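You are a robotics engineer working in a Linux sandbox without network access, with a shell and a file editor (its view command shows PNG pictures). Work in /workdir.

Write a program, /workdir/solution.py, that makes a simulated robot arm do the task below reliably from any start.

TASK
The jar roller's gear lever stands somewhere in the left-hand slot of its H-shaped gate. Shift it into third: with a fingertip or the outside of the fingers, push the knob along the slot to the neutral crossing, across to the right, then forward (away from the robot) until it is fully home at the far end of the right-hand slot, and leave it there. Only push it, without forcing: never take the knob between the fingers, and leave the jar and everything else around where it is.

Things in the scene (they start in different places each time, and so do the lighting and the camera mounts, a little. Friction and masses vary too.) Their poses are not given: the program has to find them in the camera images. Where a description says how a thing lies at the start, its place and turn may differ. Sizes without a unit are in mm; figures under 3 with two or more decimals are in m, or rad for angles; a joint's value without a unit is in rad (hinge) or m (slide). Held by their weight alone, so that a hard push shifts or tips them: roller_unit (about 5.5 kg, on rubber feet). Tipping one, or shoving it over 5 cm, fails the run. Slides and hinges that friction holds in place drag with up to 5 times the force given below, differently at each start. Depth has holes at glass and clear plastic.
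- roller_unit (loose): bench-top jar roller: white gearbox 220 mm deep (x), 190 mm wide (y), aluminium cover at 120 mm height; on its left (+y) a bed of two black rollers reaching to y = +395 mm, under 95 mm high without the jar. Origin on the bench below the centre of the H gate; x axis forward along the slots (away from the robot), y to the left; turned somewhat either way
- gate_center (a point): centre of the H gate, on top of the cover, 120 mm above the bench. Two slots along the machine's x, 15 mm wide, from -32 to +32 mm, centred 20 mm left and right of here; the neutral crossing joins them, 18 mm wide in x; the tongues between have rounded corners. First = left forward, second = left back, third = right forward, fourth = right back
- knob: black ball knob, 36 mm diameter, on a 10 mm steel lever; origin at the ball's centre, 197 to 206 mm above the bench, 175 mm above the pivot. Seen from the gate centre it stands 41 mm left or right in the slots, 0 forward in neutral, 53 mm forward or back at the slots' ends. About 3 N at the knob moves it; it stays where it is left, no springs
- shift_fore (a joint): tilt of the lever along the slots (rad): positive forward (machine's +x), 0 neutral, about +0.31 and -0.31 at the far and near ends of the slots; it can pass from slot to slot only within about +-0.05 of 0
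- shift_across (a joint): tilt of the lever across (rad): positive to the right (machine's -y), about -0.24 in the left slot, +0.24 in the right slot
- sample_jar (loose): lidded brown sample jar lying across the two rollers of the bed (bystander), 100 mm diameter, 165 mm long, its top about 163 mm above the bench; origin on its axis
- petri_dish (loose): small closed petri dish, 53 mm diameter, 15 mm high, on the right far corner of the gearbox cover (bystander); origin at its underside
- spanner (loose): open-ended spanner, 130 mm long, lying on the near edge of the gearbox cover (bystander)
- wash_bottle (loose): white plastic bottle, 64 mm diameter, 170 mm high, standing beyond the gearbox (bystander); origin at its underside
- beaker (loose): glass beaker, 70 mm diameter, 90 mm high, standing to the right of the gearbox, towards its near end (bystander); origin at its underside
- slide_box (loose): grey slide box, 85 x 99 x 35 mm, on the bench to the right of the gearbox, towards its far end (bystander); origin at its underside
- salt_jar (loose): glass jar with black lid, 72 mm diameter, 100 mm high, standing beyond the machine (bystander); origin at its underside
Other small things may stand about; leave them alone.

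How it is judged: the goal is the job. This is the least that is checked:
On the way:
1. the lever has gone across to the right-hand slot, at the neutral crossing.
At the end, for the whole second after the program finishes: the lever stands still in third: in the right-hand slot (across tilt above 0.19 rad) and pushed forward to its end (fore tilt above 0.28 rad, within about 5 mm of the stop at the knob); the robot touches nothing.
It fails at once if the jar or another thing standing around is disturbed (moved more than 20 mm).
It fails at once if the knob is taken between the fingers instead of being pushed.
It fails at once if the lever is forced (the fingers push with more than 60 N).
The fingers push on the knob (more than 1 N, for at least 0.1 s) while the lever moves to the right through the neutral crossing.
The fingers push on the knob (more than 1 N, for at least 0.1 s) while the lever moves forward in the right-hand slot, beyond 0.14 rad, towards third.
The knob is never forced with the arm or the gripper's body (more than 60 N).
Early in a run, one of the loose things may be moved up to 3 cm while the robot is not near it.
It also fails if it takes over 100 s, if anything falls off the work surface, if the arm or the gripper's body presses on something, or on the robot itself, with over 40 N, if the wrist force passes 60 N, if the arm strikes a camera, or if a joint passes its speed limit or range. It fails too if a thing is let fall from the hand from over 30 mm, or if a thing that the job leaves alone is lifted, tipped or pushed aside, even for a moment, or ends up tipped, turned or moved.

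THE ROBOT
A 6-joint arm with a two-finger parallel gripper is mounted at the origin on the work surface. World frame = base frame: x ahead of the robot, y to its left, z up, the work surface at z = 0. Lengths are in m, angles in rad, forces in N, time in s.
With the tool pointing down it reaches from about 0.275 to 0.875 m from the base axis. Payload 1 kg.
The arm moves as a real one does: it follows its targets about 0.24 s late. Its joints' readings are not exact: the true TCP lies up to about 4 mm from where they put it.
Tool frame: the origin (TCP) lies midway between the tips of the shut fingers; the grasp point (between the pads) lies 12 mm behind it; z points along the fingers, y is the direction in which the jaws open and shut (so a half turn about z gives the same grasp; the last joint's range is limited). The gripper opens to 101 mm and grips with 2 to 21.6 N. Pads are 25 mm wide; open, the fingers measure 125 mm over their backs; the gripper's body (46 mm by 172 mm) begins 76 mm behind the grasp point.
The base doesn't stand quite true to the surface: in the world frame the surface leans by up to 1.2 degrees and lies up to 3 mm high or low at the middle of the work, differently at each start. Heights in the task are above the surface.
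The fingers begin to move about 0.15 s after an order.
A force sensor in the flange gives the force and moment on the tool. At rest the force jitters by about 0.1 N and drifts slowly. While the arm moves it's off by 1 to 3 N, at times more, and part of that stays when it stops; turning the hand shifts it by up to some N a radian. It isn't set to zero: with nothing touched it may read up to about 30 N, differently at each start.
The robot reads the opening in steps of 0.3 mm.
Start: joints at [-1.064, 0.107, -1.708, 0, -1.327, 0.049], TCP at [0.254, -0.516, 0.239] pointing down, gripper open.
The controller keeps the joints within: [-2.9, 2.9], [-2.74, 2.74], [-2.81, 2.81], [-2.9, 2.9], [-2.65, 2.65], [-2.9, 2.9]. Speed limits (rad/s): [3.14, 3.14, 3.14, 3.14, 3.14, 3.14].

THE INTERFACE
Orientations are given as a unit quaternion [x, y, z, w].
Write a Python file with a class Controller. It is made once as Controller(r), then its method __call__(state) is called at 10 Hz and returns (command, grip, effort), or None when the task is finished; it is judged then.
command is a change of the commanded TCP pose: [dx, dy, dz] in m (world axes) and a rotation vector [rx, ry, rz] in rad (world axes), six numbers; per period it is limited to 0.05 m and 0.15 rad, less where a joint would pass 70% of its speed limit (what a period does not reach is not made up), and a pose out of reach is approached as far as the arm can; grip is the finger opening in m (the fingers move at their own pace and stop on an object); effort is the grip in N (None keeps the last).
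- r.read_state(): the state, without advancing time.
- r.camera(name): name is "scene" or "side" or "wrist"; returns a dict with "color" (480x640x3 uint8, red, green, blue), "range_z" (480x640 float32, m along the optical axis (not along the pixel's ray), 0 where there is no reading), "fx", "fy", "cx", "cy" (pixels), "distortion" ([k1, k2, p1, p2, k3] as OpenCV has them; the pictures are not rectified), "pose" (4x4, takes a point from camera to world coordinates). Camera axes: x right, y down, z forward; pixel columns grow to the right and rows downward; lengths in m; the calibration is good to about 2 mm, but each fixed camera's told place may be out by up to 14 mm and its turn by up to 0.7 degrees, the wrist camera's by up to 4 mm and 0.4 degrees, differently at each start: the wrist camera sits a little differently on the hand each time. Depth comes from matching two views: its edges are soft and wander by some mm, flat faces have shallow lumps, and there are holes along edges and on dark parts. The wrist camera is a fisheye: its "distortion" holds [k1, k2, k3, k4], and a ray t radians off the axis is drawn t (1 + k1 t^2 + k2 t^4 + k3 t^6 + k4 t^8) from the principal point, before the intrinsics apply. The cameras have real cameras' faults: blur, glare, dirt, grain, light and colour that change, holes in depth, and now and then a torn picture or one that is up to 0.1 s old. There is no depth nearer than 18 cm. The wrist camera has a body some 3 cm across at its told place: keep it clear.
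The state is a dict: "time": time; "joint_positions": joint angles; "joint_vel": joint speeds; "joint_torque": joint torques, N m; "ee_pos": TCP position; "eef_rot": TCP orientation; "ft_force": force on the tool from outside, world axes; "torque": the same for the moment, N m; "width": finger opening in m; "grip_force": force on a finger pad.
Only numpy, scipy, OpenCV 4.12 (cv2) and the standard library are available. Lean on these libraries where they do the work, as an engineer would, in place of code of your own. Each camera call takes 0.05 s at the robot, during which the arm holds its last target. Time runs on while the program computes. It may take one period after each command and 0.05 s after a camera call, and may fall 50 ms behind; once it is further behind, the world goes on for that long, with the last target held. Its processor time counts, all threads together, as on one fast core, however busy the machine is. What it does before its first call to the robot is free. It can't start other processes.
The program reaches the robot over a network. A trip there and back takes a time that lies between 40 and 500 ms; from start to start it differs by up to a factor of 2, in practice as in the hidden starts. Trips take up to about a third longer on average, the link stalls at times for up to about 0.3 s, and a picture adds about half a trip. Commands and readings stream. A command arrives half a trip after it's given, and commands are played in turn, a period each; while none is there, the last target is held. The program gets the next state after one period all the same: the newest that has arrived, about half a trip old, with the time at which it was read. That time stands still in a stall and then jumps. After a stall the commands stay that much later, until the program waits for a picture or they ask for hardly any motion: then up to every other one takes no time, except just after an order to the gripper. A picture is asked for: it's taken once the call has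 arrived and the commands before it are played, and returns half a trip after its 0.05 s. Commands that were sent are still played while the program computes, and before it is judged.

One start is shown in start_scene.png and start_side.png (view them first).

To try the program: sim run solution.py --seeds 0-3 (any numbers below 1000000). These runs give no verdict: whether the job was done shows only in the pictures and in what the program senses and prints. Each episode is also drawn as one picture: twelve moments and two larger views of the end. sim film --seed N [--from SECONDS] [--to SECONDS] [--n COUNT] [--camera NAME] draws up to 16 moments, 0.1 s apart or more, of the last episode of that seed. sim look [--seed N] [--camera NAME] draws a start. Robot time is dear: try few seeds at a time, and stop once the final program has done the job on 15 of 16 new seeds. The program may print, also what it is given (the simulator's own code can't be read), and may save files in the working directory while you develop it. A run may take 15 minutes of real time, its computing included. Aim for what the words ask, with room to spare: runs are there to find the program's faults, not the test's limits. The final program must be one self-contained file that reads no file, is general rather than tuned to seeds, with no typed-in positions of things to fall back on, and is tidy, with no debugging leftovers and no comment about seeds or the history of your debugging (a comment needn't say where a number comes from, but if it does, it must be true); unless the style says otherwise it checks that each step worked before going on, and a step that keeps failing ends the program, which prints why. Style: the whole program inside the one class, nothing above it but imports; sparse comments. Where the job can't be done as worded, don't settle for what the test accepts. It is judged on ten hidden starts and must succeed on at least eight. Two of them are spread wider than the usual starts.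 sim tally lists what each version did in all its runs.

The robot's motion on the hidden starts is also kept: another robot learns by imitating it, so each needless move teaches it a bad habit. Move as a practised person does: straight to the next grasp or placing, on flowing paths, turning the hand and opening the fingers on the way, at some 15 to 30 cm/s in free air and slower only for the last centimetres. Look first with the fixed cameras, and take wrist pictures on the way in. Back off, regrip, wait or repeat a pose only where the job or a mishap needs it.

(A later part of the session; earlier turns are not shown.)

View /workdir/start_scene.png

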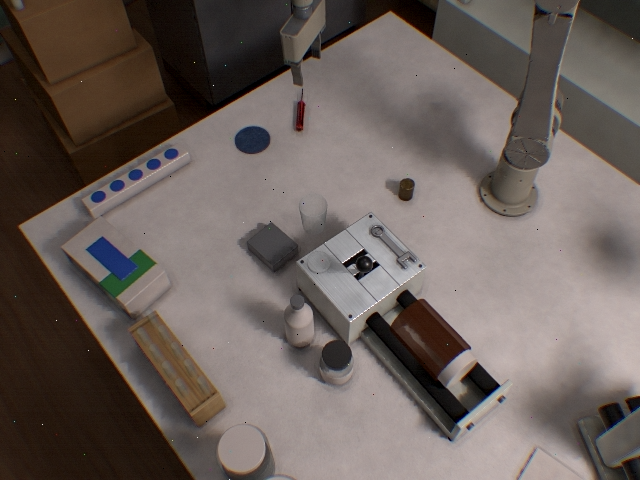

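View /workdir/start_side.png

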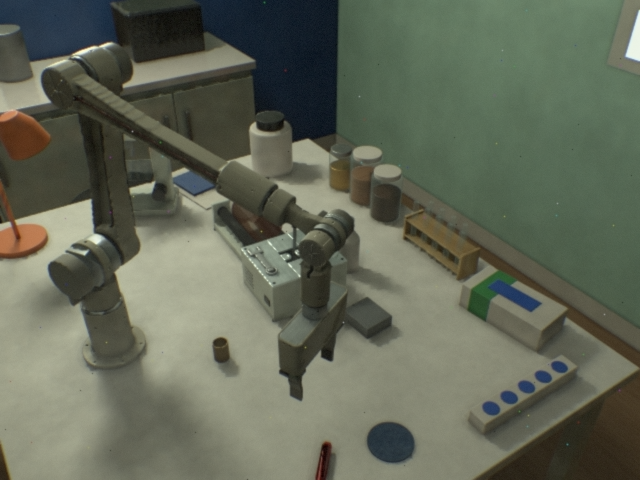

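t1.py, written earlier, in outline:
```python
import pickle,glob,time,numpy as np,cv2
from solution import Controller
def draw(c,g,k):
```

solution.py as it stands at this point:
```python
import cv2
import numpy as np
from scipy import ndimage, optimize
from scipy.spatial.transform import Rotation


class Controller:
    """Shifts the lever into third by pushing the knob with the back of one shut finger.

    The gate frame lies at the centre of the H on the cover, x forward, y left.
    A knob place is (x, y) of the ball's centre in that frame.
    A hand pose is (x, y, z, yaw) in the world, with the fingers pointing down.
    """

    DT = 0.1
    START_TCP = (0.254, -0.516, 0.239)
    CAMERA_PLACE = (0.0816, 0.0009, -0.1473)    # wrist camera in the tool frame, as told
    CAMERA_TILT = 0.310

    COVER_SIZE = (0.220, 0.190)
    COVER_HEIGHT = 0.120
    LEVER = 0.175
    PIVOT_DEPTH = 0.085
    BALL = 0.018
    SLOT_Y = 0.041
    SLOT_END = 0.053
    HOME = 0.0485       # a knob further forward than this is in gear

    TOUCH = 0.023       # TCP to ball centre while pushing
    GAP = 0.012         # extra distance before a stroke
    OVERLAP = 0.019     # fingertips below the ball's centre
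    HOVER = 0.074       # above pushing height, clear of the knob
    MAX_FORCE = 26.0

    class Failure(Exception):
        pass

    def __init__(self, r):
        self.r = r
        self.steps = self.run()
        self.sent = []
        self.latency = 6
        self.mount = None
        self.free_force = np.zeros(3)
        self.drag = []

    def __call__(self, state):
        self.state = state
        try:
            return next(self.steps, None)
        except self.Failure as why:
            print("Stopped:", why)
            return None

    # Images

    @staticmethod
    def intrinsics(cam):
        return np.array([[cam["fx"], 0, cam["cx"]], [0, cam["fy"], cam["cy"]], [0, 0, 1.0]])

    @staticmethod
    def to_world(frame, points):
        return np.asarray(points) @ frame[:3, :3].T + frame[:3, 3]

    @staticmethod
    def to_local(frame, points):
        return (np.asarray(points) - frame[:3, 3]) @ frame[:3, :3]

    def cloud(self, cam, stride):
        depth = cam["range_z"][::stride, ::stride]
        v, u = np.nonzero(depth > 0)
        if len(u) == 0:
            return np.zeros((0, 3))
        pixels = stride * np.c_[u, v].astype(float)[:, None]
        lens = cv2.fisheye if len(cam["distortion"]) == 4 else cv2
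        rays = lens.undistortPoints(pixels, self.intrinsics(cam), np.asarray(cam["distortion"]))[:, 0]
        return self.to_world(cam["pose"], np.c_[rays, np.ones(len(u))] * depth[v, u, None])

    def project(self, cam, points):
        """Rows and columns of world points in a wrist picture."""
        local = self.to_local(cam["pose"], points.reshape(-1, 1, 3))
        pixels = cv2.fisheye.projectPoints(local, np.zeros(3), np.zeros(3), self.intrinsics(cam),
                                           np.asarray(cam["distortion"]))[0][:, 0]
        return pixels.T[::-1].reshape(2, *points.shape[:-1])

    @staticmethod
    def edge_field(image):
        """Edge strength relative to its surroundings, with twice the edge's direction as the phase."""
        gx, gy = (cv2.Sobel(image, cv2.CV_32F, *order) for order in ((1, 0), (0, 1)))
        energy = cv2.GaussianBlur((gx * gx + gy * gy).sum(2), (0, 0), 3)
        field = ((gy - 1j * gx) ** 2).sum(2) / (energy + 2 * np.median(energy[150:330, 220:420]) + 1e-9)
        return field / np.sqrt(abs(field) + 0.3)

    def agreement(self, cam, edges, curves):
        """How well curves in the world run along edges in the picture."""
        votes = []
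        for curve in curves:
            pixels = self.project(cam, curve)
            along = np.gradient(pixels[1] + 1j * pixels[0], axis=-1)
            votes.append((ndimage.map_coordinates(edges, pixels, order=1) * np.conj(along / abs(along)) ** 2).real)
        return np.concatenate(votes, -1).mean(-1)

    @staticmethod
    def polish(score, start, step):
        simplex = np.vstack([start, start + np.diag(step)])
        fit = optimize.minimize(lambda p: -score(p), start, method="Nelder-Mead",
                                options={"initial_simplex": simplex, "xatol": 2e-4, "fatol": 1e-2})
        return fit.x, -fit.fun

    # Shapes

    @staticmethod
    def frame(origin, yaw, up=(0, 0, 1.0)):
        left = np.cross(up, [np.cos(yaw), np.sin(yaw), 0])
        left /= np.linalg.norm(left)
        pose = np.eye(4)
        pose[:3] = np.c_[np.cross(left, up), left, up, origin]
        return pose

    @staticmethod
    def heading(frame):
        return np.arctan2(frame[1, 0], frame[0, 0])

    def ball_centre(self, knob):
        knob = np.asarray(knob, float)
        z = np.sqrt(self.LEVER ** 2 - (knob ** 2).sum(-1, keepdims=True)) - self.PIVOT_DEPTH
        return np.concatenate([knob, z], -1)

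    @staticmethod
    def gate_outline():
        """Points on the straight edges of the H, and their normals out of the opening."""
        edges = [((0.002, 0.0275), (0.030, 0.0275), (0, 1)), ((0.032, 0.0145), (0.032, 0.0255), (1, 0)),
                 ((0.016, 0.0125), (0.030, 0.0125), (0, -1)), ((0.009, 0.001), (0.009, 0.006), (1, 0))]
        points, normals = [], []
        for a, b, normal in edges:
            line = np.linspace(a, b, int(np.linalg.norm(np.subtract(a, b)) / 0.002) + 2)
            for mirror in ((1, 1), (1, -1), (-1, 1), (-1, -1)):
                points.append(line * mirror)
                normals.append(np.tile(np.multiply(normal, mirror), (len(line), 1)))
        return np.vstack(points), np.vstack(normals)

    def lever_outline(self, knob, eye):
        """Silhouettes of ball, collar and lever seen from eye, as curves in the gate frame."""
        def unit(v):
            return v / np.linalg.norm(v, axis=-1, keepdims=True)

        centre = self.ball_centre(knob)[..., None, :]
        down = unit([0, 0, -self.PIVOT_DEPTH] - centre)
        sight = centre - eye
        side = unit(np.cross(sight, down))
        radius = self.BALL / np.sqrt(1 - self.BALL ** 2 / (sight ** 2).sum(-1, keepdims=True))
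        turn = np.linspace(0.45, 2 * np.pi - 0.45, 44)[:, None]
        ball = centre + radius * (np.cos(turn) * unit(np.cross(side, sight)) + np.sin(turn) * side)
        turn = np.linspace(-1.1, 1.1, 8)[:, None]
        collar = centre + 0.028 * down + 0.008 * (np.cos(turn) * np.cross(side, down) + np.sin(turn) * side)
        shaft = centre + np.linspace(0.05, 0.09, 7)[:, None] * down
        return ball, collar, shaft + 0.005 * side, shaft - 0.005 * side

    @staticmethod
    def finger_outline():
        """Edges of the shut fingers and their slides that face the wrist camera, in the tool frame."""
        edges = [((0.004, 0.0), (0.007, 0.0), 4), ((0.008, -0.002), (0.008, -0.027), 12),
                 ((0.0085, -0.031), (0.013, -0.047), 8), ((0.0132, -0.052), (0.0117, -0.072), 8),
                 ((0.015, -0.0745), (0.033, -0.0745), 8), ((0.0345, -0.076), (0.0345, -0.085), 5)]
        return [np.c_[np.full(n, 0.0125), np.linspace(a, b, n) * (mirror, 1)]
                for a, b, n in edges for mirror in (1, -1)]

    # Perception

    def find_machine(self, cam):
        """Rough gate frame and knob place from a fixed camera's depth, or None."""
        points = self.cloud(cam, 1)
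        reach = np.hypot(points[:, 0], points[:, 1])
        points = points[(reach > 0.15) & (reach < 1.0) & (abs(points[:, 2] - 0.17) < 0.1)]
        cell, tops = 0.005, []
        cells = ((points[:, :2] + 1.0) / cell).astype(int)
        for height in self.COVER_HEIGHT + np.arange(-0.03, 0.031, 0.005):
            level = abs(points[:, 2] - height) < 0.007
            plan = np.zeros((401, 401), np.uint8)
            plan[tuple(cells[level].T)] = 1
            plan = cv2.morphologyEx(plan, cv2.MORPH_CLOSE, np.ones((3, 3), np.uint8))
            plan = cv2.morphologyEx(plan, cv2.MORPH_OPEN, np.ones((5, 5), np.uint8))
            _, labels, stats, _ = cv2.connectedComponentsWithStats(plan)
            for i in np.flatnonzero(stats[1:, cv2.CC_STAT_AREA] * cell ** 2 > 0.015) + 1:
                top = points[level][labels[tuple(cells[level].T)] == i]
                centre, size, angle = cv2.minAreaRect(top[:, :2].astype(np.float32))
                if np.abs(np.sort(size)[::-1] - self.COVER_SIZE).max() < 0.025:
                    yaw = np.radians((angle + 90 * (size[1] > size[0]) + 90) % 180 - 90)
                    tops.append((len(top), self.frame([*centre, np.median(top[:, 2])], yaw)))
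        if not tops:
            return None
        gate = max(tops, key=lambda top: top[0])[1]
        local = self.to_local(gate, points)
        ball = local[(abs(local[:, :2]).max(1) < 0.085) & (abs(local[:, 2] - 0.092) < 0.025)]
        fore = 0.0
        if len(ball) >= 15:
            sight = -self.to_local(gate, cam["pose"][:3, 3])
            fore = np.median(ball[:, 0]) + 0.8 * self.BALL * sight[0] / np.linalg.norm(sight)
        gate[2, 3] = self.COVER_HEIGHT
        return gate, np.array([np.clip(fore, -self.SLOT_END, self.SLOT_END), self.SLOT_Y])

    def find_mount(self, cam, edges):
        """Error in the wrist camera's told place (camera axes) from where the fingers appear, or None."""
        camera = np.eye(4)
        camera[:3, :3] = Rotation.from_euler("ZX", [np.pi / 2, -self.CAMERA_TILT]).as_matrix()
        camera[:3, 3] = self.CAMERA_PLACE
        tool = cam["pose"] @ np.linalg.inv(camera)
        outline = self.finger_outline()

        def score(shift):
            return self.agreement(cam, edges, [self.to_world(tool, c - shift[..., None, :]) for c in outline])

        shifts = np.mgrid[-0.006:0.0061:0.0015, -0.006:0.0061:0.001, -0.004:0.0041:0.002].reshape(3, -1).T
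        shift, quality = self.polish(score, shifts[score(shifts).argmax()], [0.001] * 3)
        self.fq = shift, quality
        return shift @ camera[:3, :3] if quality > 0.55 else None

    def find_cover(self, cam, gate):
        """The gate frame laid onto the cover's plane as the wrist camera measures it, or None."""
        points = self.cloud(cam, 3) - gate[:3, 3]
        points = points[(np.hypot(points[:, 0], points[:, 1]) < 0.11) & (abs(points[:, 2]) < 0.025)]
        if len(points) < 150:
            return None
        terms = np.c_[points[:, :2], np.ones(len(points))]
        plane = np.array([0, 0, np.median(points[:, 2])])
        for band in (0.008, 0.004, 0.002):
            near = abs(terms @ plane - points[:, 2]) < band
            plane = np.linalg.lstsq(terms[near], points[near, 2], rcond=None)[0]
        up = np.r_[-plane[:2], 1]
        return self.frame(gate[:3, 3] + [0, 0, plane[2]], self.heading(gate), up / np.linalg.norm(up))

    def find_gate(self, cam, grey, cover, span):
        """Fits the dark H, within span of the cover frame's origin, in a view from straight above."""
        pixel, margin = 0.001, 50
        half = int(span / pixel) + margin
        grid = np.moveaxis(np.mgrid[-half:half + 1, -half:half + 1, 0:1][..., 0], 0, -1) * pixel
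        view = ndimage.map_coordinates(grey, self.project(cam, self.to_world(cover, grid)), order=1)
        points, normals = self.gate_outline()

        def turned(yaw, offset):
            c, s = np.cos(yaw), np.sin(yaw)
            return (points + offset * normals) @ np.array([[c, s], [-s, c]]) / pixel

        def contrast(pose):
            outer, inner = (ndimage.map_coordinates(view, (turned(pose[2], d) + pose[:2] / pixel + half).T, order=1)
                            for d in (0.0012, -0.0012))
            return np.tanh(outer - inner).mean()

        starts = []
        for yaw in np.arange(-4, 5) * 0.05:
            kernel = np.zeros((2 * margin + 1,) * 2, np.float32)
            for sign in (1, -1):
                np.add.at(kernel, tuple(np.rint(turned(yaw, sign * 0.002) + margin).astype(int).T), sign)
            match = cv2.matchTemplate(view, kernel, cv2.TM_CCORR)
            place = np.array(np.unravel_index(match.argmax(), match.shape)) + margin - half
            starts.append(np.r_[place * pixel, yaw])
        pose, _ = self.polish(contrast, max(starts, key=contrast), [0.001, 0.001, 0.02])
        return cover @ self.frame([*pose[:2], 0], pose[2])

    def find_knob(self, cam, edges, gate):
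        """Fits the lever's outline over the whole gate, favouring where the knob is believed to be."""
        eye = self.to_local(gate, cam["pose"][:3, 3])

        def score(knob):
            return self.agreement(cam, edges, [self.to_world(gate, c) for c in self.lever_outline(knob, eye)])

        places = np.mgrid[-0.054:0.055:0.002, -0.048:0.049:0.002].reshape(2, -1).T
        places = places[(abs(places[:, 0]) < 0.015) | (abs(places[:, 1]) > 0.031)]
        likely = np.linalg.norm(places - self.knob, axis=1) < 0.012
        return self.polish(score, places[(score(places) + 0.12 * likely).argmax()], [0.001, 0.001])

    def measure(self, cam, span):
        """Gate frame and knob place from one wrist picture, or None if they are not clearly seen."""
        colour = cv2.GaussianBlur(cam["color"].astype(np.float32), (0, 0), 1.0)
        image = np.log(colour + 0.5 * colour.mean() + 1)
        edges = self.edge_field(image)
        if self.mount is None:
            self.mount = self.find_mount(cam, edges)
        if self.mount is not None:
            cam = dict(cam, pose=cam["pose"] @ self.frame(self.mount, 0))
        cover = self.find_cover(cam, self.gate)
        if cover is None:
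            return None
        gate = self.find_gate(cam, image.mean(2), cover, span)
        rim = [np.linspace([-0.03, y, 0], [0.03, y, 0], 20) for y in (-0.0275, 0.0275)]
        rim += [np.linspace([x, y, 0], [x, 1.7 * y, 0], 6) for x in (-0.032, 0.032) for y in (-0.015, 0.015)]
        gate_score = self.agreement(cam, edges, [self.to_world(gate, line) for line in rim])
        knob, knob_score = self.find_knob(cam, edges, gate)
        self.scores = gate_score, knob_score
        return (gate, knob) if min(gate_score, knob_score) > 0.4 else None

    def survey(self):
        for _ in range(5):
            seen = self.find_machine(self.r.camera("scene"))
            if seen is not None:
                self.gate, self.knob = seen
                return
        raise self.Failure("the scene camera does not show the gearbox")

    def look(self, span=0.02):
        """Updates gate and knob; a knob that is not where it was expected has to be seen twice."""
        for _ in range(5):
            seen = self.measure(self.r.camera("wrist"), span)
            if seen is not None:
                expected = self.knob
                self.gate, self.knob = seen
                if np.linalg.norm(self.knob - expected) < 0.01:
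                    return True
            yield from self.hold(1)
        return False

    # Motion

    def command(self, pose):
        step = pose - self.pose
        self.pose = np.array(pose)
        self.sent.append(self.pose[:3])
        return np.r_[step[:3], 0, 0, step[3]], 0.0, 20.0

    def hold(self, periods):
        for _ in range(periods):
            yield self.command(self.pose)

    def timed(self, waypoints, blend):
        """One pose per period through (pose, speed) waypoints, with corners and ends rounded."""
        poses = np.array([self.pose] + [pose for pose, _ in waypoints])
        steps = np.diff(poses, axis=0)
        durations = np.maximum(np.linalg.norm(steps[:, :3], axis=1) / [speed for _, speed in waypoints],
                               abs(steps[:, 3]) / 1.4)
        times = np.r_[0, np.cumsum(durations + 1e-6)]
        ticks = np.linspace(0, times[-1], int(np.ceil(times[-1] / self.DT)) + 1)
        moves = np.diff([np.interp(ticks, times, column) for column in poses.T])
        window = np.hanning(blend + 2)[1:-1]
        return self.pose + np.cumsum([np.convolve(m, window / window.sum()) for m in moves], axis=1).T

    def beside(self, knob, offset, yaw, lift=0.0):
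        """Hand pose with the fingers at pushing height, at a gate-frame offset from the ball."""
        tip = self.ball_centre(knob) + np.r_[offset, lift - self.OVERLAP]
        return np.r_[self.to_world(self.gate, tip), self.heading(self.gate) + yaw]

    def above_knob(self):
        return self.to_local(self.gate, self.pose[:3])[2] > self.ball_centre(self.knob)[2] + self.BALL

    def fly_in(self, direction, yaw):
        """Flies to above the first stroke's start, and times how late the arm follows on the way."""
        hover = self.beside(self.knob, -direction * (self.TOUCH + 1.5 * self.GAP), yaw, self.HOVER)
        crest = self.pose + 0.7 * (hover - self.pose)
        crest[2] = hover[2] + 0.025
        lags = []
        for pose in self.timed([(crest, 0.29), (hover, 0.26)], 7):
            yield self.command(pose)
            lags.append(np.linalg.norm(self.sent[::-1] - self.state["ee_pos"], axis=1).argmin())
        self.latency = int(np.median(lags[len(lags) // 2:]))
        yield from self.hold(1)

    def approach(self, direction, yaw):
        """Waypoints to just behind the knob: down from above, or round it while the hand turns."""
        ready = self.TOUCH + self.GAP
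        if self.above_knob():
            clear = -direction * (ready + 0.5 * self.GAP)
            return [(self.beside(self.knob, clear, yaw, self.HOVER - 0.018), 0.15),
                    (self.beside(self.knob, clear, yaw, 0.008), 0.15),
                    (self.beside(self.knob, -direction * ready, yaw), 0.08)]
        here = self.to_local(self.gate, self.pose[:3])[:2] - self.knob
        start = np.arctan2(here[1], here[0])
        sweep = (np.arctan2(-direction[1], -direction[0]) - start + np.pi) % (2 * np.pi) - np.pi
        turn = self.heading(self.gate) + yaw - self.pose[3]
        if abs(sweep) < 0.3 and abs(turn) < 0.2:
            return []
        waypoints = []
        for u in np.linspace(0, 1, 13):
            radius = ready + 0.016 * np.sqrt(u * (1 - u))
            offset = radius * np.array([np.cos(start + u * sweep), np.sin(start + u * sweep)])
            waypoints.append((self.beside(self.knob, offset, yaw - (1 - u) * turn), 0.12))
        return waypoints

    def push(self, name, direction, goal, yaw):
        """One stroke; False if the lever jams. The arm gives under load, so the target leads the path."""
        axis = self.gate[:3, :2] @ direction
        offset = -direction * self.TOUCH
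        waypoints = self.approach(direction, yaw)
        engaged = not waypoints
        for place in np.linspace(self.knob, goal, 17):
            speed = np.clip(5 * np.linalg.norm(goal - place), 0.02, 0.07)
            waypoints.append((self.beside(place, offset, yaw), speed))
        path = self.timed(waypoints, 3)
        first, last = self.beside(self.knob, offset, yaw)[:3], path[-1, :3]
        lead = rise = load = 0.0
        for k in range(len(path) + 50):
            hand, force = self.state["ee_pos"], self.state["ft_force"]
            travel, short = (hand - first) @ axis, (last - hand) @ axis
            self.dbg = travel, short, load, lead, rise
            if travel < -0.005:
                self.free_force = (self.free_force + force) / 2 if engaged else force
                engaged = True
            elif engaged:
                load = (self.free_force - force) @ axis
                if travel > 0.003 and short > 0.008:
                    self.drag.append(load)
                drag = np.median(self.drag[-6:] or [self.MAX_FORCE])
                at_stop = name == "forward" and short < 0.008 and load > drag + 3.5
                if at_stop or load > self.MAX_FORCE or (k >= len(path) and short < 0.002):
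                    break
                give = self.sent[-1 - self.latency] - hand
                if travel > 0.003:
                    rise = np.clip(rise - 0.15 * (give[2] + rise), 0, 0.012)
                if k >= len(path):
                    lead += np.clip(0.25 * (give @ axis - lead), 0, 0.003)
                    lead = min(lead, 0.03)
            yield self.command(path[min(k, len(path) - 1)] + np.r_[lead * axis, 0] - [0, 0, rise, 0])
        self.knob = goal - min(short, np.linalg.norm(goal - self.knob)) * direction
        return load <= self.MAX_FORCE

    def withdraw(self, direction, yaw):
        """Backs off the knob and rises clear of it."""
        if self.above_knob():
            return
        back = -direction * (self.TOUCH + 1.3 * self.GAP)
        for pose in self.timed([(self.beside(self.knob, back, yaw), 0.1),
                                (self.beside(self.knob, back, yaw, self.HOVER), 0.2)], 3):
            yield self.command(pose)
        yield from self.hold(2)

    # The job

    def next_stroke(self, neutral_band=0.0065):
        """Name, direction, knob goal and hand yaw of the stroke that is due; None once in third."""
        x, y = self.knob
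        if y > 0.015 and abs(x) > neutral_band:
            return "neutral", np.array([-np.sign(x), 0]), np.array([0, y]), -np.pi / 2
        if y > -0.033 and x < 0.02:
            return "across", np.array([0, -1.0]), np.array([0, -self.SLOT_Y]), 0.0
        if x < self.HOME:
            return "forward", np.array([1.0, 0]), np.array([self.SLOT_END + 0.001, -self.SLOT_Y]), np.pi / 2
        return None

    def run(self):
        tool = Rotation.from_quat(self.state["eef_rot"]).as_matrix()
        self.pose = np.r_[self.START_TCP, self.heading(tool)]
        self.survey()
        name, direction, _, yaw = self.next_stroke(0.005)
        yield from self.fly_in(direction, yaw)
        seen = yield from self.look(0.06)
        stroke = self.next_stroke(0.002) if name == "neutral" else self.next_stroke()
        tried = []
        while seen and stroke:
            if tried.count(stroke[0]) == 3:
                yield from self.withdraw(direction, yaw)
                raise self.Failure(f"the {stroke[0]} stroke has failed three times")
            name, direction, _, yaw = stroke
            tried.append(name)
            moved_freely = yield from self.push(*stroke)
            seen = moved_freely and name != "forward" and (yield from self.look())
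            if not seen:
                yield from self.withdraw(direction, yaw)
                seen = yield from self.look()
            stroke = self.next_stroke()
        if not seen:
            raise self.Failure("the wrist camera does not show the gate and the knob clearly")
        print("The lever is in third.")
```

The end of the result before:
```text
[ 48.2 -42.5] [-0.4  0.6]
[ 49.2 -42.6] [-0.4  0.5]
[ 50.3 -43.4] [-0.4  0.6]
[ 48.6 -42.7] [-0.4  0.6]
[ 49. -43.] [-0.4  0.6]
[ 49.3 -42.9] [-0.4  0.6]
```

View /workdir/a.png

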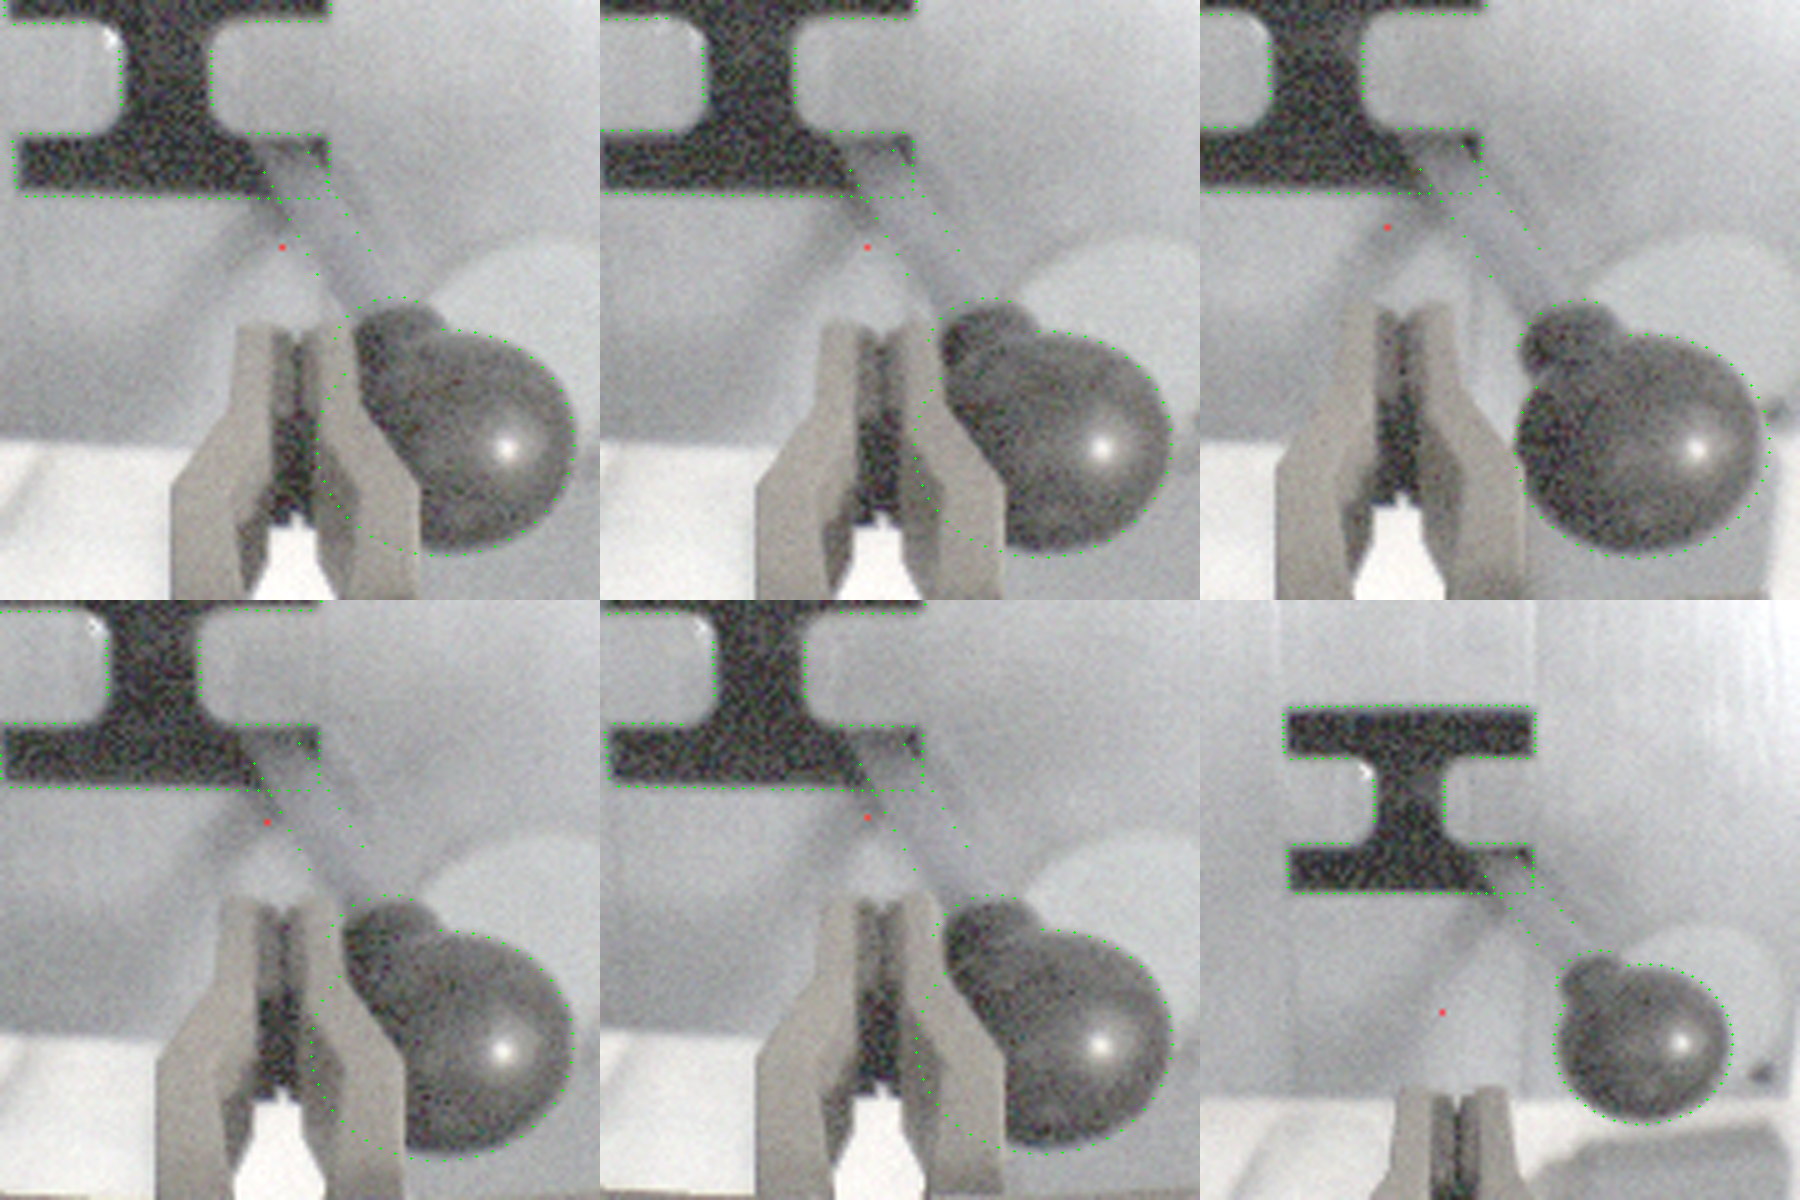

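```bash
cd /workdir; python - <<'E'
s=open('solution.py').read()
def rep(a,b):
    global s
    assert s.count(a)==1,a
    s=s.replace(a,b)
rep("HOME = 0.0485  ","HOME = 0.0478  ")
rep("MAX_FORCE = 26.0","MAX_FORCE = 23.0")
rep("        self.fq = shift, quality\n","")
rep("        self.scores = gate_score, knob_score\n","")
rep("            self.dbg = travel, short, load, lead, rise\n","")
rep("if travel > 0.003 and short > 0.008:","if travel > 0.003 and short > 0.012:")
rep('''                drag = np.median(self.drag[-6:] or [self.MAX_FORCE])
                at_stop = name == "forward" and short < 0.008 and load > drag + 3.5
''','''                excess = load - np.median(self.drag[-6:] or [self.MAX_FORCE])
                at_stop = name == "forward" and short < 0.012 and excess > (3.5 if short < 0.007 else 7.0)
''')
rep('''                    lead += np.clip(0.25 * (give @ axis - lead), 0, 0.003)
                    lead = min(lead, 0.03)
''','''                    lead = min(lead + np.clip(0.25 * (give @ axis - lead), 0, 0.003), 0.03)
''')
rep("np.array([0, -self.SLOT_Y]), 0.0","np.array([0, 0.0015 - self.SLOT_Y]), 0.0")
rep('''print("The lever is in third.")''','''print("The lever is in third: knob %.1f mm forward, %.1f mm right." % tuple(self.knob * (1e3, -1e3)))''')
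rep("        stroke = self.next_stroke(0.002)","        # A hand already set for the neutral stroke centres even a nearly centred knob.\n        stroke = self.next_stroke(0.002)")
open('solution.py','w').write(s)
E
cat > t6.py <<'E'
import pickle,glob,numpy as np
from t1 import C
rng=np.random.default_rng(0);bad=0;n=0;E=[]
for f in sorted(glob.glob('d/r_*.pkl')):
    log,pics=pickle.load(open(f,'rb'))
    g,k=C.find_machine(pics[0][1]);C.gate,C.knob=g,k;C.mount=None
    g1,k1=C.measure(pics[1][1],.06)
    for i in range(6):
        a=rng.uniform(0,6.28);C.gate=C.frame(np.r_[g1[:2,3]+.05*np.array([np.cos(a),np.sin(a)]),.12],C.heading(g1)+rng.uniform(-.2,.2));C.knob=np.array([0,.041])
        o=C.measure(pics[1][1],.06);n+=1
        if o is None: bad+=1
        else: E.append([np.abs(o[0]-g1)[:3,3].max(),np.abs(o[1]-k1).max()])
print(n,bad,np.max(E,0)*1e3)
E
python t6.py
cat solution.py > ex3.py; cat >> ex3.py <<'E'

Base=Controller
class Controller(Base):
    done=()
    def survey(s):
        Base.survey(s);s.gate[:2,3]+=[-.022,.022];s.knob=np.array([0,.041])
    def measure(s,*a):
        o=Base.measure(s,*a);print('t%.1f'%s.state['time'],o and (o[1]*1e3).round(1));return o
    def push(s,name,d,goal,yaw):
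        if name not in s.done:
            s.done+=(name,);goal=goal+d*{'neutral':.013,'across':-.018,'forward':-.012}[name]
        o=yield from Base.push(s,name,d,goal,yaw);print('  ',name,o,np.median(s.drag[-6:] or [0]).round(1));return o
E
sim run ex3.py --seeds 20-21
```

```text
90 0 [0.1 0.4]
seed 20: ran (27.7 s, 0.07 s of it while the program computed)
  peaks (forces smoothed over 0.04 s; joint_speed as a share of its limit): {'wrist_N': 16.61, 'joint_speed': 0.46}
  printed:
    t3.3 [12.8 40.2]
    t3.9 [12.2 40.6]
       neutral True 5.9
    t7.9 [-14.4  42.4]
       neutral True 5.9
    t11.3 [ 1.1 42.6]
       across True 6.1
    t15.4 [  0.7 -24.1]
       across True 6.1
    t17.5 [  0.7 -42.1]
       forward True 5.4
    t22.1 [ 42.4 -43.3]
       forward True 5.4
    t25.8 [ 50.2 -42.3]
    The lever is in third: knob 50.2 mm forward, 42.3 mm right.
seed 21: ran (20.25 s, 0.07 s of it while the program computed)
  peaks (forces smoothed over 0.04 s; joint_speed as a share of its limit): {'wrist_N': 10.76, 'joint_speed': 0.45}
  printed:
    t3.5 [ 0.2 39.4]
       across True 5.9
    t7.5 [ -1.3 -24.5]
       across True 5.9
    t10.2 [ -0.7 -41.9]
       forward True 3.2
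    t14.7 [ 44.4 -43.9]
       forward True 3.2
    t18.3 [ 52.3 -43.2]
    The lever is in third: knob 52.3 mm forward, 43.2 mm right.
seed 20 drawn, picture: /workdir/pics/film_23_20.png
seed 21 drawn, picture: /workdir/pics/film_23_21.png
2 run
```

```bash
cd /workdir; sim run solution.py --seeds 100-107 | grep -v -e printed -e drawn
```

```text
seed 100: ran (17.15 s, 0.07 s of it while the program computed)
  peaks (forces smoothed over 0.04 s; joint_speed as a share of its limit): {'wrist_N': 13.05, 'joint_speed': 0.46}
    The lever is in third: knob 50.0 mm forward, 40.9 mm right.
seed 101: ran (19.27 s, 0.1 s of it while the program computed)
  peaks (forces smoothed over 0.04 s; joint_speed as a share of its limit): {'wrist_N': 17.16, 'joint_speed': 0.45}
    The lever is in third: knob 50.1 mm forward, 44.7 mm right.
seed 102: ran (17.21 s, 0.12 s of it while the program computed)
  peaks (forces smoothed over 0.04 s; joint_speed as a share of its limit): {'wrist_N': 16.67, 'joint_speed': 0.47}
    The lever is in third: knob 49.8 mm forward, 44.4 mm right.
seed 103: ran (19.78 s, 0.08 s of it while the program computed)
  peaks (forces smoothed over 0.04 s; joint_speed as a share of its limit): {'wrist_N': 12.78, 'joint_speed': 0.47}
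    The lever is in third: knob 49.9 mm forward, 40.8 mm right.
seed 104: ran (16.66 s, 0.12 s of it while the program computed)
  peaks (forces smoothed over 0.04 s; joint_speed as a share of its limit): {'wrist_N': 14.44, 'joint_speed': 0.47}
    The lever is in third: knob 50.2 mm forward, 41.6 mm right.
seed 105: ran (13.67 s, 0.08 s of it while the program computed)
  peaks (forces smoothed over 0.04 s; joint_speed as a share of its limit): {'wrist_N': 15.05, 'joint_speed': 0.46}
    The lever is in third: knob 50.1 mm forward, 41.5 mm right.
seed 106: ran (16.87 s, 0.07 s of it while the program computed)
  peaks (forces smoothed over 0.04 s; joint_speed as a share of its limit): {'wrist_N': 12.93, 'joint_speed': 0.48}
    The lever is in third: knob 50.3 mm forward, 40.5 mm right.
seed 107: ran (17.28 s, 0.08 s of it while the program computed)
  peaks (forces smoothed over 0.04 s; joint_speed as a share of its limit): {'wrist_N': 15.15, 'joint_speed': 0.47}
    The lever is in third: knob 50.0 mm forward, 40.9 mm right.
8 run
```

```bash
cd /workdir; sim run solution.py --seeds 108-115 | grep -v -e printed -e drawn; python - <<'E'
import glob,cv2,numpy as np
fs=[sorted(glob.glob('pics/film_*_%d.png'%s))[-1] for s in range(100,116)]
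o=[]
for f in fs:
    im=cv2.imread(f)
    a=im[60:225,60:260];b=im[510:675,960:1160];w=im[810:975,200:400]
    o.append(np.hstack([a,b,w]))
o+= [o[0]*0]*2
cv2.imwrite('a.png',np.vstack([np.hstack(o[i:i+3]) for i in range(0,18,3)]))
E
```

View /workdir/a.png

```text
seed 108: ran (18.92 s, 0.08 s of it while the program computed)
  peaks (forces smoothed over 0.04 s; joint_speed as a share of its limit): {'wrist_N': 16.67, 'joint_speed': 0.46}
    The lever is in third: knob 50.6 mm forward, 41.4 mm right.
seed 109: ran (18.7 s, 0.09 s of it while the program computed)
  peaks (forces smoothed over 0.04 s; joint_speed as a share of its limit): {'wrist_N': 15.31, 'joint_speed': 0.46}
    The lever is in third: knob 49.7 mm forward, 45.3 mm right.
seed 110: ran (20.6 s, 0.13 s of it while the program computed)
  peaks (forces smoothed over 0.04 s; joint_speed as a share of its limit): {'wrist_N': 14.58, 'joint_speed': 0.46}
    The lever is in third: knob 50.7 mm forward, 41.9 mm right.
seed 111: ran (17.2 s, 0.09 s of it while the program computed)
  peaks (forces smoothed over 0.04 s; joint_speed as a share of its limit): {'wrist_N': 12.71, 'joint_speed': 0.46}
    The lever is in third: knob 50.3 mm forward, 42.0 mm right.
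seed 112: ran (17.08 s, 0.07 s of it while the program computed)
  peaks (forces smoothed over 0.04 s; joint_speed as a share of its limit): {'wrist_N': 14.24, 'joint_speed': 0.47}
    The lever is in third: knob 50.3 mm forward, 40.8 mm right.
seed 113: ran (17.77 s, 0.06 s of it while the program computed)
  peaks (forces smoothed over 0.04 s; joint_speed as a share of its limit): {'wrist_N': 16.0, 'joint_speed': 0.47}
    The lever is in third: knob 50.3 mm forward, 41.2 mm right.
seed 114: ran (17.27 s, 0.14 s of it while the program computed)
  peaks (forces smoothed over 0.04 s; joint_speed as a share of its limit): {'wrist_N': 13.19, 'joint_speed': 0.46}
    The lever is in third: knob 49.5 mm forward, 45.2 mm right.
seed 115: ran (18.97 s, 0.1 s of it while the program computed)
  peaks (forces smoothed over 0.04 s; joint_speed as a share of its limit): {'wrist_N': 13.01, 'joint_speed': 0.46}
    The lever is in third: knob 49.6 mm forward, 41.1 mm right.
8 run
```

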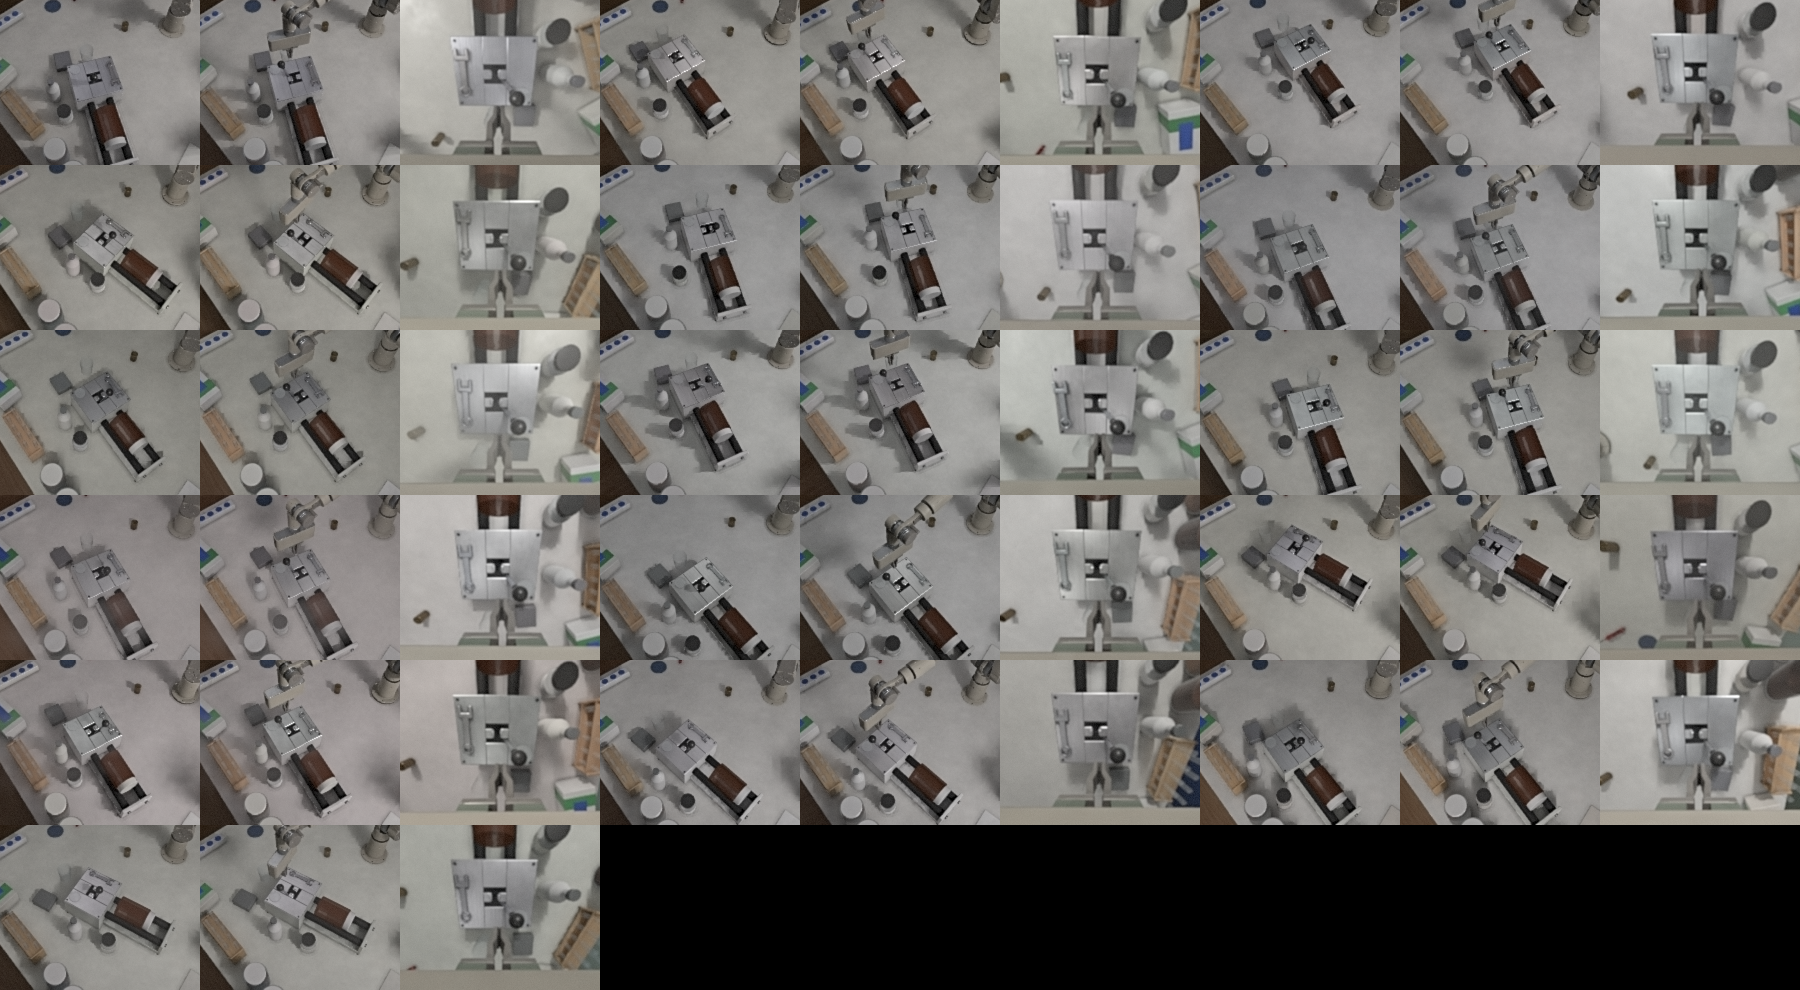

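```bash
cd /workdir; sim film --seed 110 --from 3 --to 20 --n 16 --camera side; sim tally | tail -12; sed -n '1,55p;/def survey/,$p' solution.py; ls -t pics | head -1; cp pics/$(ls -t pics | head -1) b.png
```

View /workdir/b.png

```text
picture: /workdir/pics/part_0_110.png
version 1, probe.py: 4 runs, on seeds 0-3; peak wrist force 1 N, highest fall 0 mm, largest shift of a thing to be left alone 0 mm
version 2, ex1.py: 2 runs, on seeds 0-1; peak wrist force 1 N, highest fall 0 mm, largest shift of a thing to be left alone 0 mm
version 3, dev.py: 2 runs, on seeds 1-2; peak wrist force 13 N, highest fall 0 mm, largest shift of a thing to be left alone 0 mm
version 4, dev.py: 4 runs, on seeds 3-6; peak wrist force 15 N, highest fall 0 mm, largest shift of a thing to be left alone 0 mm
version 5, dev.py: 6 runs, on seeds 10-15; peak wrist force 15 N, highest fall 0 mm, largest shift of a thing to be left alone 0 mm
version 6, ex2.py: 1 runs, on seeds 15; peak wrist force 24 N, highest fall 0 mm, largest shift of a thing to be left alone 0 mm
version 7, ex2.py: 1 runs, on seeds 11; peak wrist force 20 N, highest fall 0 mm, largest shift of a thing to be left alone 0 mm
version 8, ex2.py: 1 runs, on seeds 14; peak wrist force 16 N, highest fall 0 mm, largest shift of a thing to be left alone 0 mm
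version 9, ex3.py: 2 runs, on seeds 20-21; peak wrist force 17 N, highest fall 0 mm, largest shift of a thing to be left alone 0 mm
version 10, solution.py as it stands: 16 runs, on seeds 100-115; peak wrist force 17 N, highest fall 0 mm, largest shift of a thing to be left alone 0 mm
import cv2
import numpy as np
from scipy import ndimage, optimize
from scipy.spatial.transform import Rotation


class Controller:
    """Shifts the lever into third by pushing the knob with the back of one shut finger.

    The gate frame lies at the centre of the H on the cover, x forward, y left.
    A knob place is (x, y) of the ball's centre in that frame.
    A hand pose is (x, y, z, yaw) in the world, with the fingers pointing down.
    """

    DT = 0.1
    START_TCP = (0.254, -0.516, 0.239)
    CAMERA_PLACE = (0.0816, 0.0009, -0.1473)    # wrist camera in the tool frame, as told
    CAMERA_TILT = 0.310

    COVER_SIZE = (0.220, 0.190)
    COVER_HEIGHT = 0.120
    LEVER = 0.175
    PIVOT_DEPTH = 0.085
    BALL = 0.018
    SLOT_Y = 0.041
    SLOT_END = 0.053
    HOME = 0.0478       # a knob further forward than this is in gear

    TOUCH = 0.023       # TCP to ball centre while pushing
    GAP = 0.012         # extra distance before a stroke
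    OVERLAP = 0.019     # fingertips below the ball's centre
    HOVER = 0.074       # above pushing height, clear of the knob
    MAX_FORCE = 23.0

    class Failure(Exception):
        pass

    def __init__(self, r):
        self.r = r
        self.steps = self.run()
        self.sent = []
        self.latency = 6
        self.mount = None
        self.free_force = np.zeros(3)
        self.drag = []

    def __call__(self, state):
        self.state = state
        try:
            return next(self.steps, None)
        except self.Failure as why:
            print("Stopped:", why)
            return None

    # Images
    def survey(self):
        for _ in range(5):
            seen = self.find_machine(self.r.camera("scene"))
            if seen is not None:
                self.gate, self.knob = seen
                return
        raise self.Failure("the scene camera does not show the gearbox")

    def look(self, span=0.02):
        """Updates gate and knob; a knob that is not where it was expected has to be seen twice."""
        for _ in range(5):
            seen = self.measure(self.r.camera("wrist"), span)
            if seen is not None:
                expected = self.knob
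                self.gate, self.knob = seen
                if np.linalg.norm(self.knob - expected) < 0.01:
                    return True
            yield from self.hold(1)
        return False

    # Motion

    def command(self, pose):
        step = pose - self.pose
        self.pose = np.array(pose)
        self.sent.append(self.pose[:3])
        return np.r_[step[:3], 0, 0, step[3]], 0.0, 20.0

    def hold(self, periods):
        for _ in range(periods):
            yield self.command(self.pose)

    def timed(self, waypoints, blend):
        """One pose per period through (pose, speed) waypoints, with corners and ends rounded."""
        poses = np.array([self.pose] + [pose for pose, _ in waypoints])
        steps = np.diff(poses, axis=0)
        durations = np.maximum(np.linalg.norm(steps[:, :3], axis=1) / [speed for _, speed in waypoints],
                               abs(steps[:, 3]) / 1.4)
        times = np.r_[0, np.cumsum(durations + 1e-6)]
        ticks = np.linspace(0, times[-1], int(np.ceil(times[-1] / self.DT)) + 1)
        moves = np.diff([np.interp(ticks, times, column) for column in poses.T])
        window = np.hanning(blend + 2)[1:-1]
        return self.pose + np.cumsum([np.convolve(m, window / window.sum()) for m in moves], axis=1).T

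    def beside(self, knob, offset, yaw, lift=0.0):
        """Hand pose with the fingers at pushing height, at a gate-frame offset from the ball."""
        tip = self.ball_centre(knob) + np.r_[offset, lift - self.OVERLAP]
        return np.r_[self.to_world(self.gate, tip), self.heading(self.gate) + yaw]

    def above_knob(self):
        return self.to_local(self.gate, self.pose[:3])[2] > self.ball_centre(self.knob)[2] + self.BALL

    def fly_in(self, direction, yaw):
        """Flies to above the first stroke's start, and times how late the arm follows on the way."""
        hover = self.beside(self.knob, -direction * (self.TOUCH + 1.5 * self.GAP), yaw, self.HOVER)
        crest = self.pose + 0.7 * (hover - self.pose)
        crest[2] = hover[2] + 0.025
        lags = []
        for pose in self.timed([(crest, 0.29), (hover, 0.26)], 7):
            yield self.command(pose)
            lags.append(np.linalg.norm(self.sent[::-1] - self.state["ee_pos"], axis=1).argmin())
        self.latency = int(np.median(lags[len(lags) // 2:]))
        yield from self.hold(1)

    def approach(self, direction, yaw):
        """Waypoints to just behind the knob: down from above, or round it while the hand turns."""
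        ready = self.TOUCH + self.GAP
        if self.above_knob():
            clear = -direction * (ready + 0.5 * self.GAP)
            return [(self.beside(self.knob, clear, yaw, self.HOVER - 0.018), 0.15),
                    (self.beside(self.knob, clear, yaw, 0.008), 0.15),
                    (self.beside(self.knob, -direction * ready, yaw), 0.08)]
        here = self.to_local(self.gate, self.pose[:3])[:2] - self.knob
        start = np.arctan2(here[1], here[0])
        sweep = (np.arctan2(-direction[1], -direction[0]) - start + np.pi) % (2 * np.pi) - np.pi
        turn = self.heading(self.gate) + yaw - self.pose[3]
        if abs(sweep) < 0.3 and abs(turn) < 0.2:
            return []
        waypoints = []
        for u in np.linspace(0, 1, 13):
            radius = ready + 0.016 * np.sqrt(u * (1 - u))
            offset = radius * np.array([np.cos(start + u * sweep), np.sin(start + u * sweep)])
            waypoints.append((self.beside(self.knob, offset, yaw - (1 - u) * turn), 0.12))
        return waypoints

    def push(self, name, direction, goal, yaw):
        """One stroke; False if the lever jams. The arm gives under load, so the target leads the path."""
        axis = self.gate[:3, :2] @ direction
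        offset = -direction * self.TOUCH
        waypoints = self.approach(direction, yaw)
        engaged = not waypoints
        for place in np.linspace(self.knob, goal, 17):
            speed = np.clip(5 * np.linalg.norm(goal - place), 0.02, 0.07)
            waypoints.append((self.beside(place, offset, yaw), speed))
        path = self.timed(waypoints, 3)
        first, last = self.beside(self.knob, offset, yaw)[:3], path[-1, :3]
        lead = rise = load = 0.0
        for k in range(len(path) + 50):
            hand, force = self.state["ee_pos"], self.state["ft_force"]
            travel, short = (hand - first) @ axis, (last - hand) @ axis
            if travel < -0.005:
                self.free_force = (self.free_force + force) / 2 if engaged else force
                engaged = True
            elif engaged:
                load = (self.free_force - force) @ axis
                if travel > 0.003 and short > 0.012:
                    self.drag.append(load)
                excess = load - np.median(self.drag[-6:] or [self.MAX_FORCE])
                at_stop = name == "forward" and short < 0.012 and excess > (3.5 if short < 0.007 else 7.0)
                if at_stop or load > self.MAX_FORCE or (k >= len(path) and short < 0.002):
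                    break
                give = self.sent[-1 - self.latency] - hand
                if travel > 0.003:
                    rise = np.clip(rise - 0.15 * (give[2] + rise), 0, 0.012)
                if k >= len(path):
                    lead = min(lead + np.clip(0.25 * (give @ axis - lead), 0, 0.003), 0.03)
            yield self.command(path[min(k, len(path) - 1)] + np.r_[lead * axis, 0] - [0, 0, rise, 0])
        self.knob = goal - min(short, np.linalg.norm(goal - self.knob)) * direction
        return load <= self.MAX_FORCE

    def withdraw(self, direction, yaw):
        """Backs off the knob and rises clear of it."""
        if self.above_knob():
            return
        back = -direction * (self.TOUCH + 1.3 * self.GAP)
        for pose in self.timed([(self.beside(self.knob, back, yaw), 0.1),
                                (self.beside(self.knob, back, yaw, self.HOVER), 0.2)], 3):
            yield self.command(pose)
        yield from self.hold(2)

    # The job

    def next_stroke(self, neutral_band=0.0065):
        """Name, direction, knob goal and hand yaw of the stroke that is due; None once in third."""
        x, y = self.knob
        if y > 0.015 and abs(x) > neutral_band:
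            return "neutral", np.array([-np.sign(x), 0]), np.array([0, y]), -np.pi / 2
        if y > -0.033 and x < 0.02:
            return "across", np.array([0, -1.0]), np.array([0, 0.0015 - self.SLOT_Y]), 0.0
        if x < self.HOME:
            return "forward", np.array([1.0, 0]), np.array([self.SLOT_END + 0.001, -self.SLOT_Y]), np.pi / 2
        return None

    def run(self):
        tool = Rotation.from_quat(self.state["eef_rot"]).as_matrix()
        self.pose = np.r_[self.START_TCP, self.heading(tool)]
        self.survey()
        name, direction, _, yaw = self.next_stroke(0.005)
        yield from self.fly_in(direction, yaw)
        seen = yield from self.look(0.06)
        # A hand already set for the neutral stroke centres even a nearly centred knob.
        stroke = self.next_stroke(0.002) if name == "neutral" else self.next_stroke()
        tried = []
        while seen and stroke:
            if tried.count(stroke[0]) == 3:
                yield from self.withdraw(direction, yaw)
                raise self.Failure(f"the {stroke[0]} stroke has failed three times")
            name, direction, _, yaw = stroke
            tried.append(name)
            moved_freely = yield from self.push(*stroke)
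            seen = moved_freely and name != "forward" and (yield from self.look())
            if not seen:
                yield from self.withdraw(direction, yaw)
                seen = yield from self.look()
            stroke = self.next_stroke()
        if not seen:
            raise self.Failure("the wrist camera does not show the gate and the knob clearly")
        print("The lever is in third: knob %.1f mm forward, %.1f mm right." % tuple(self.knob * (1e3, -1e3)))
part_0_110.png
```

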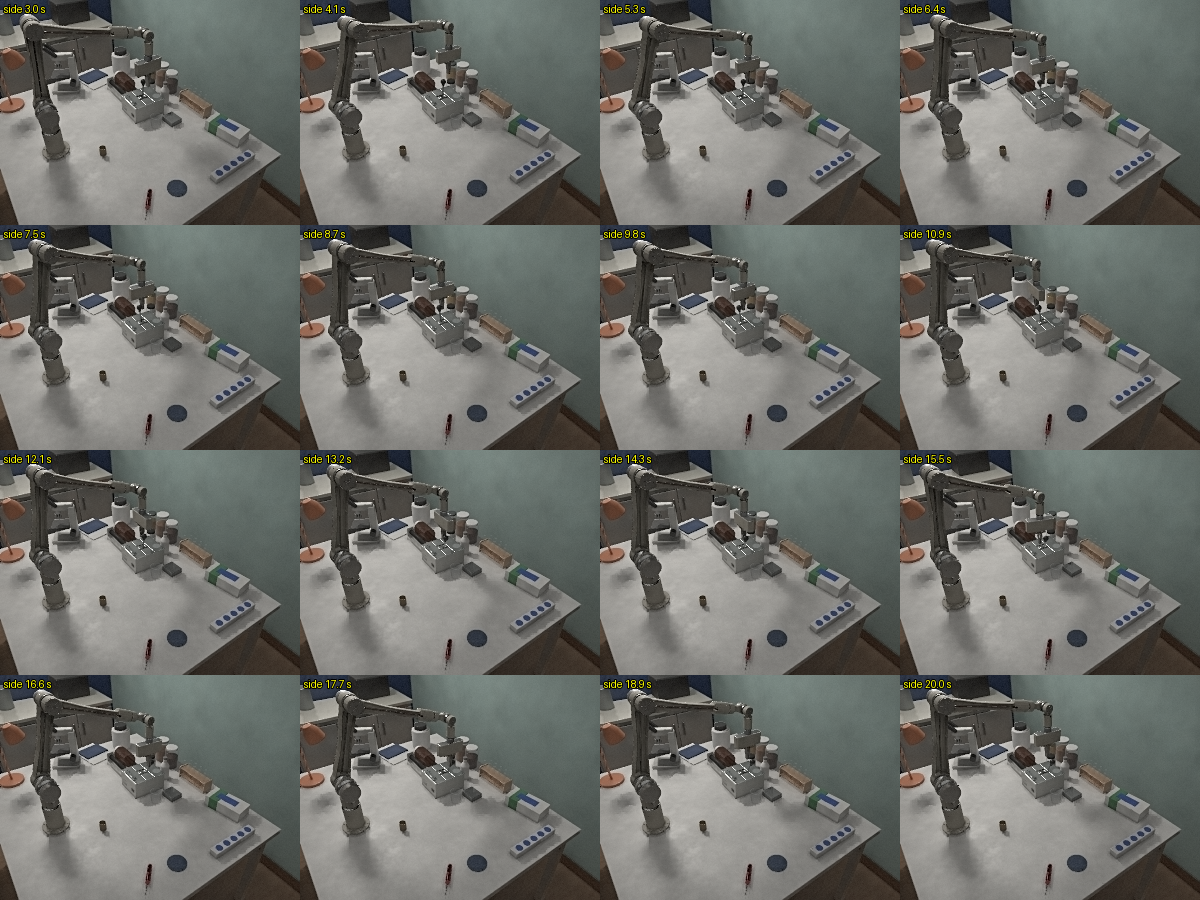

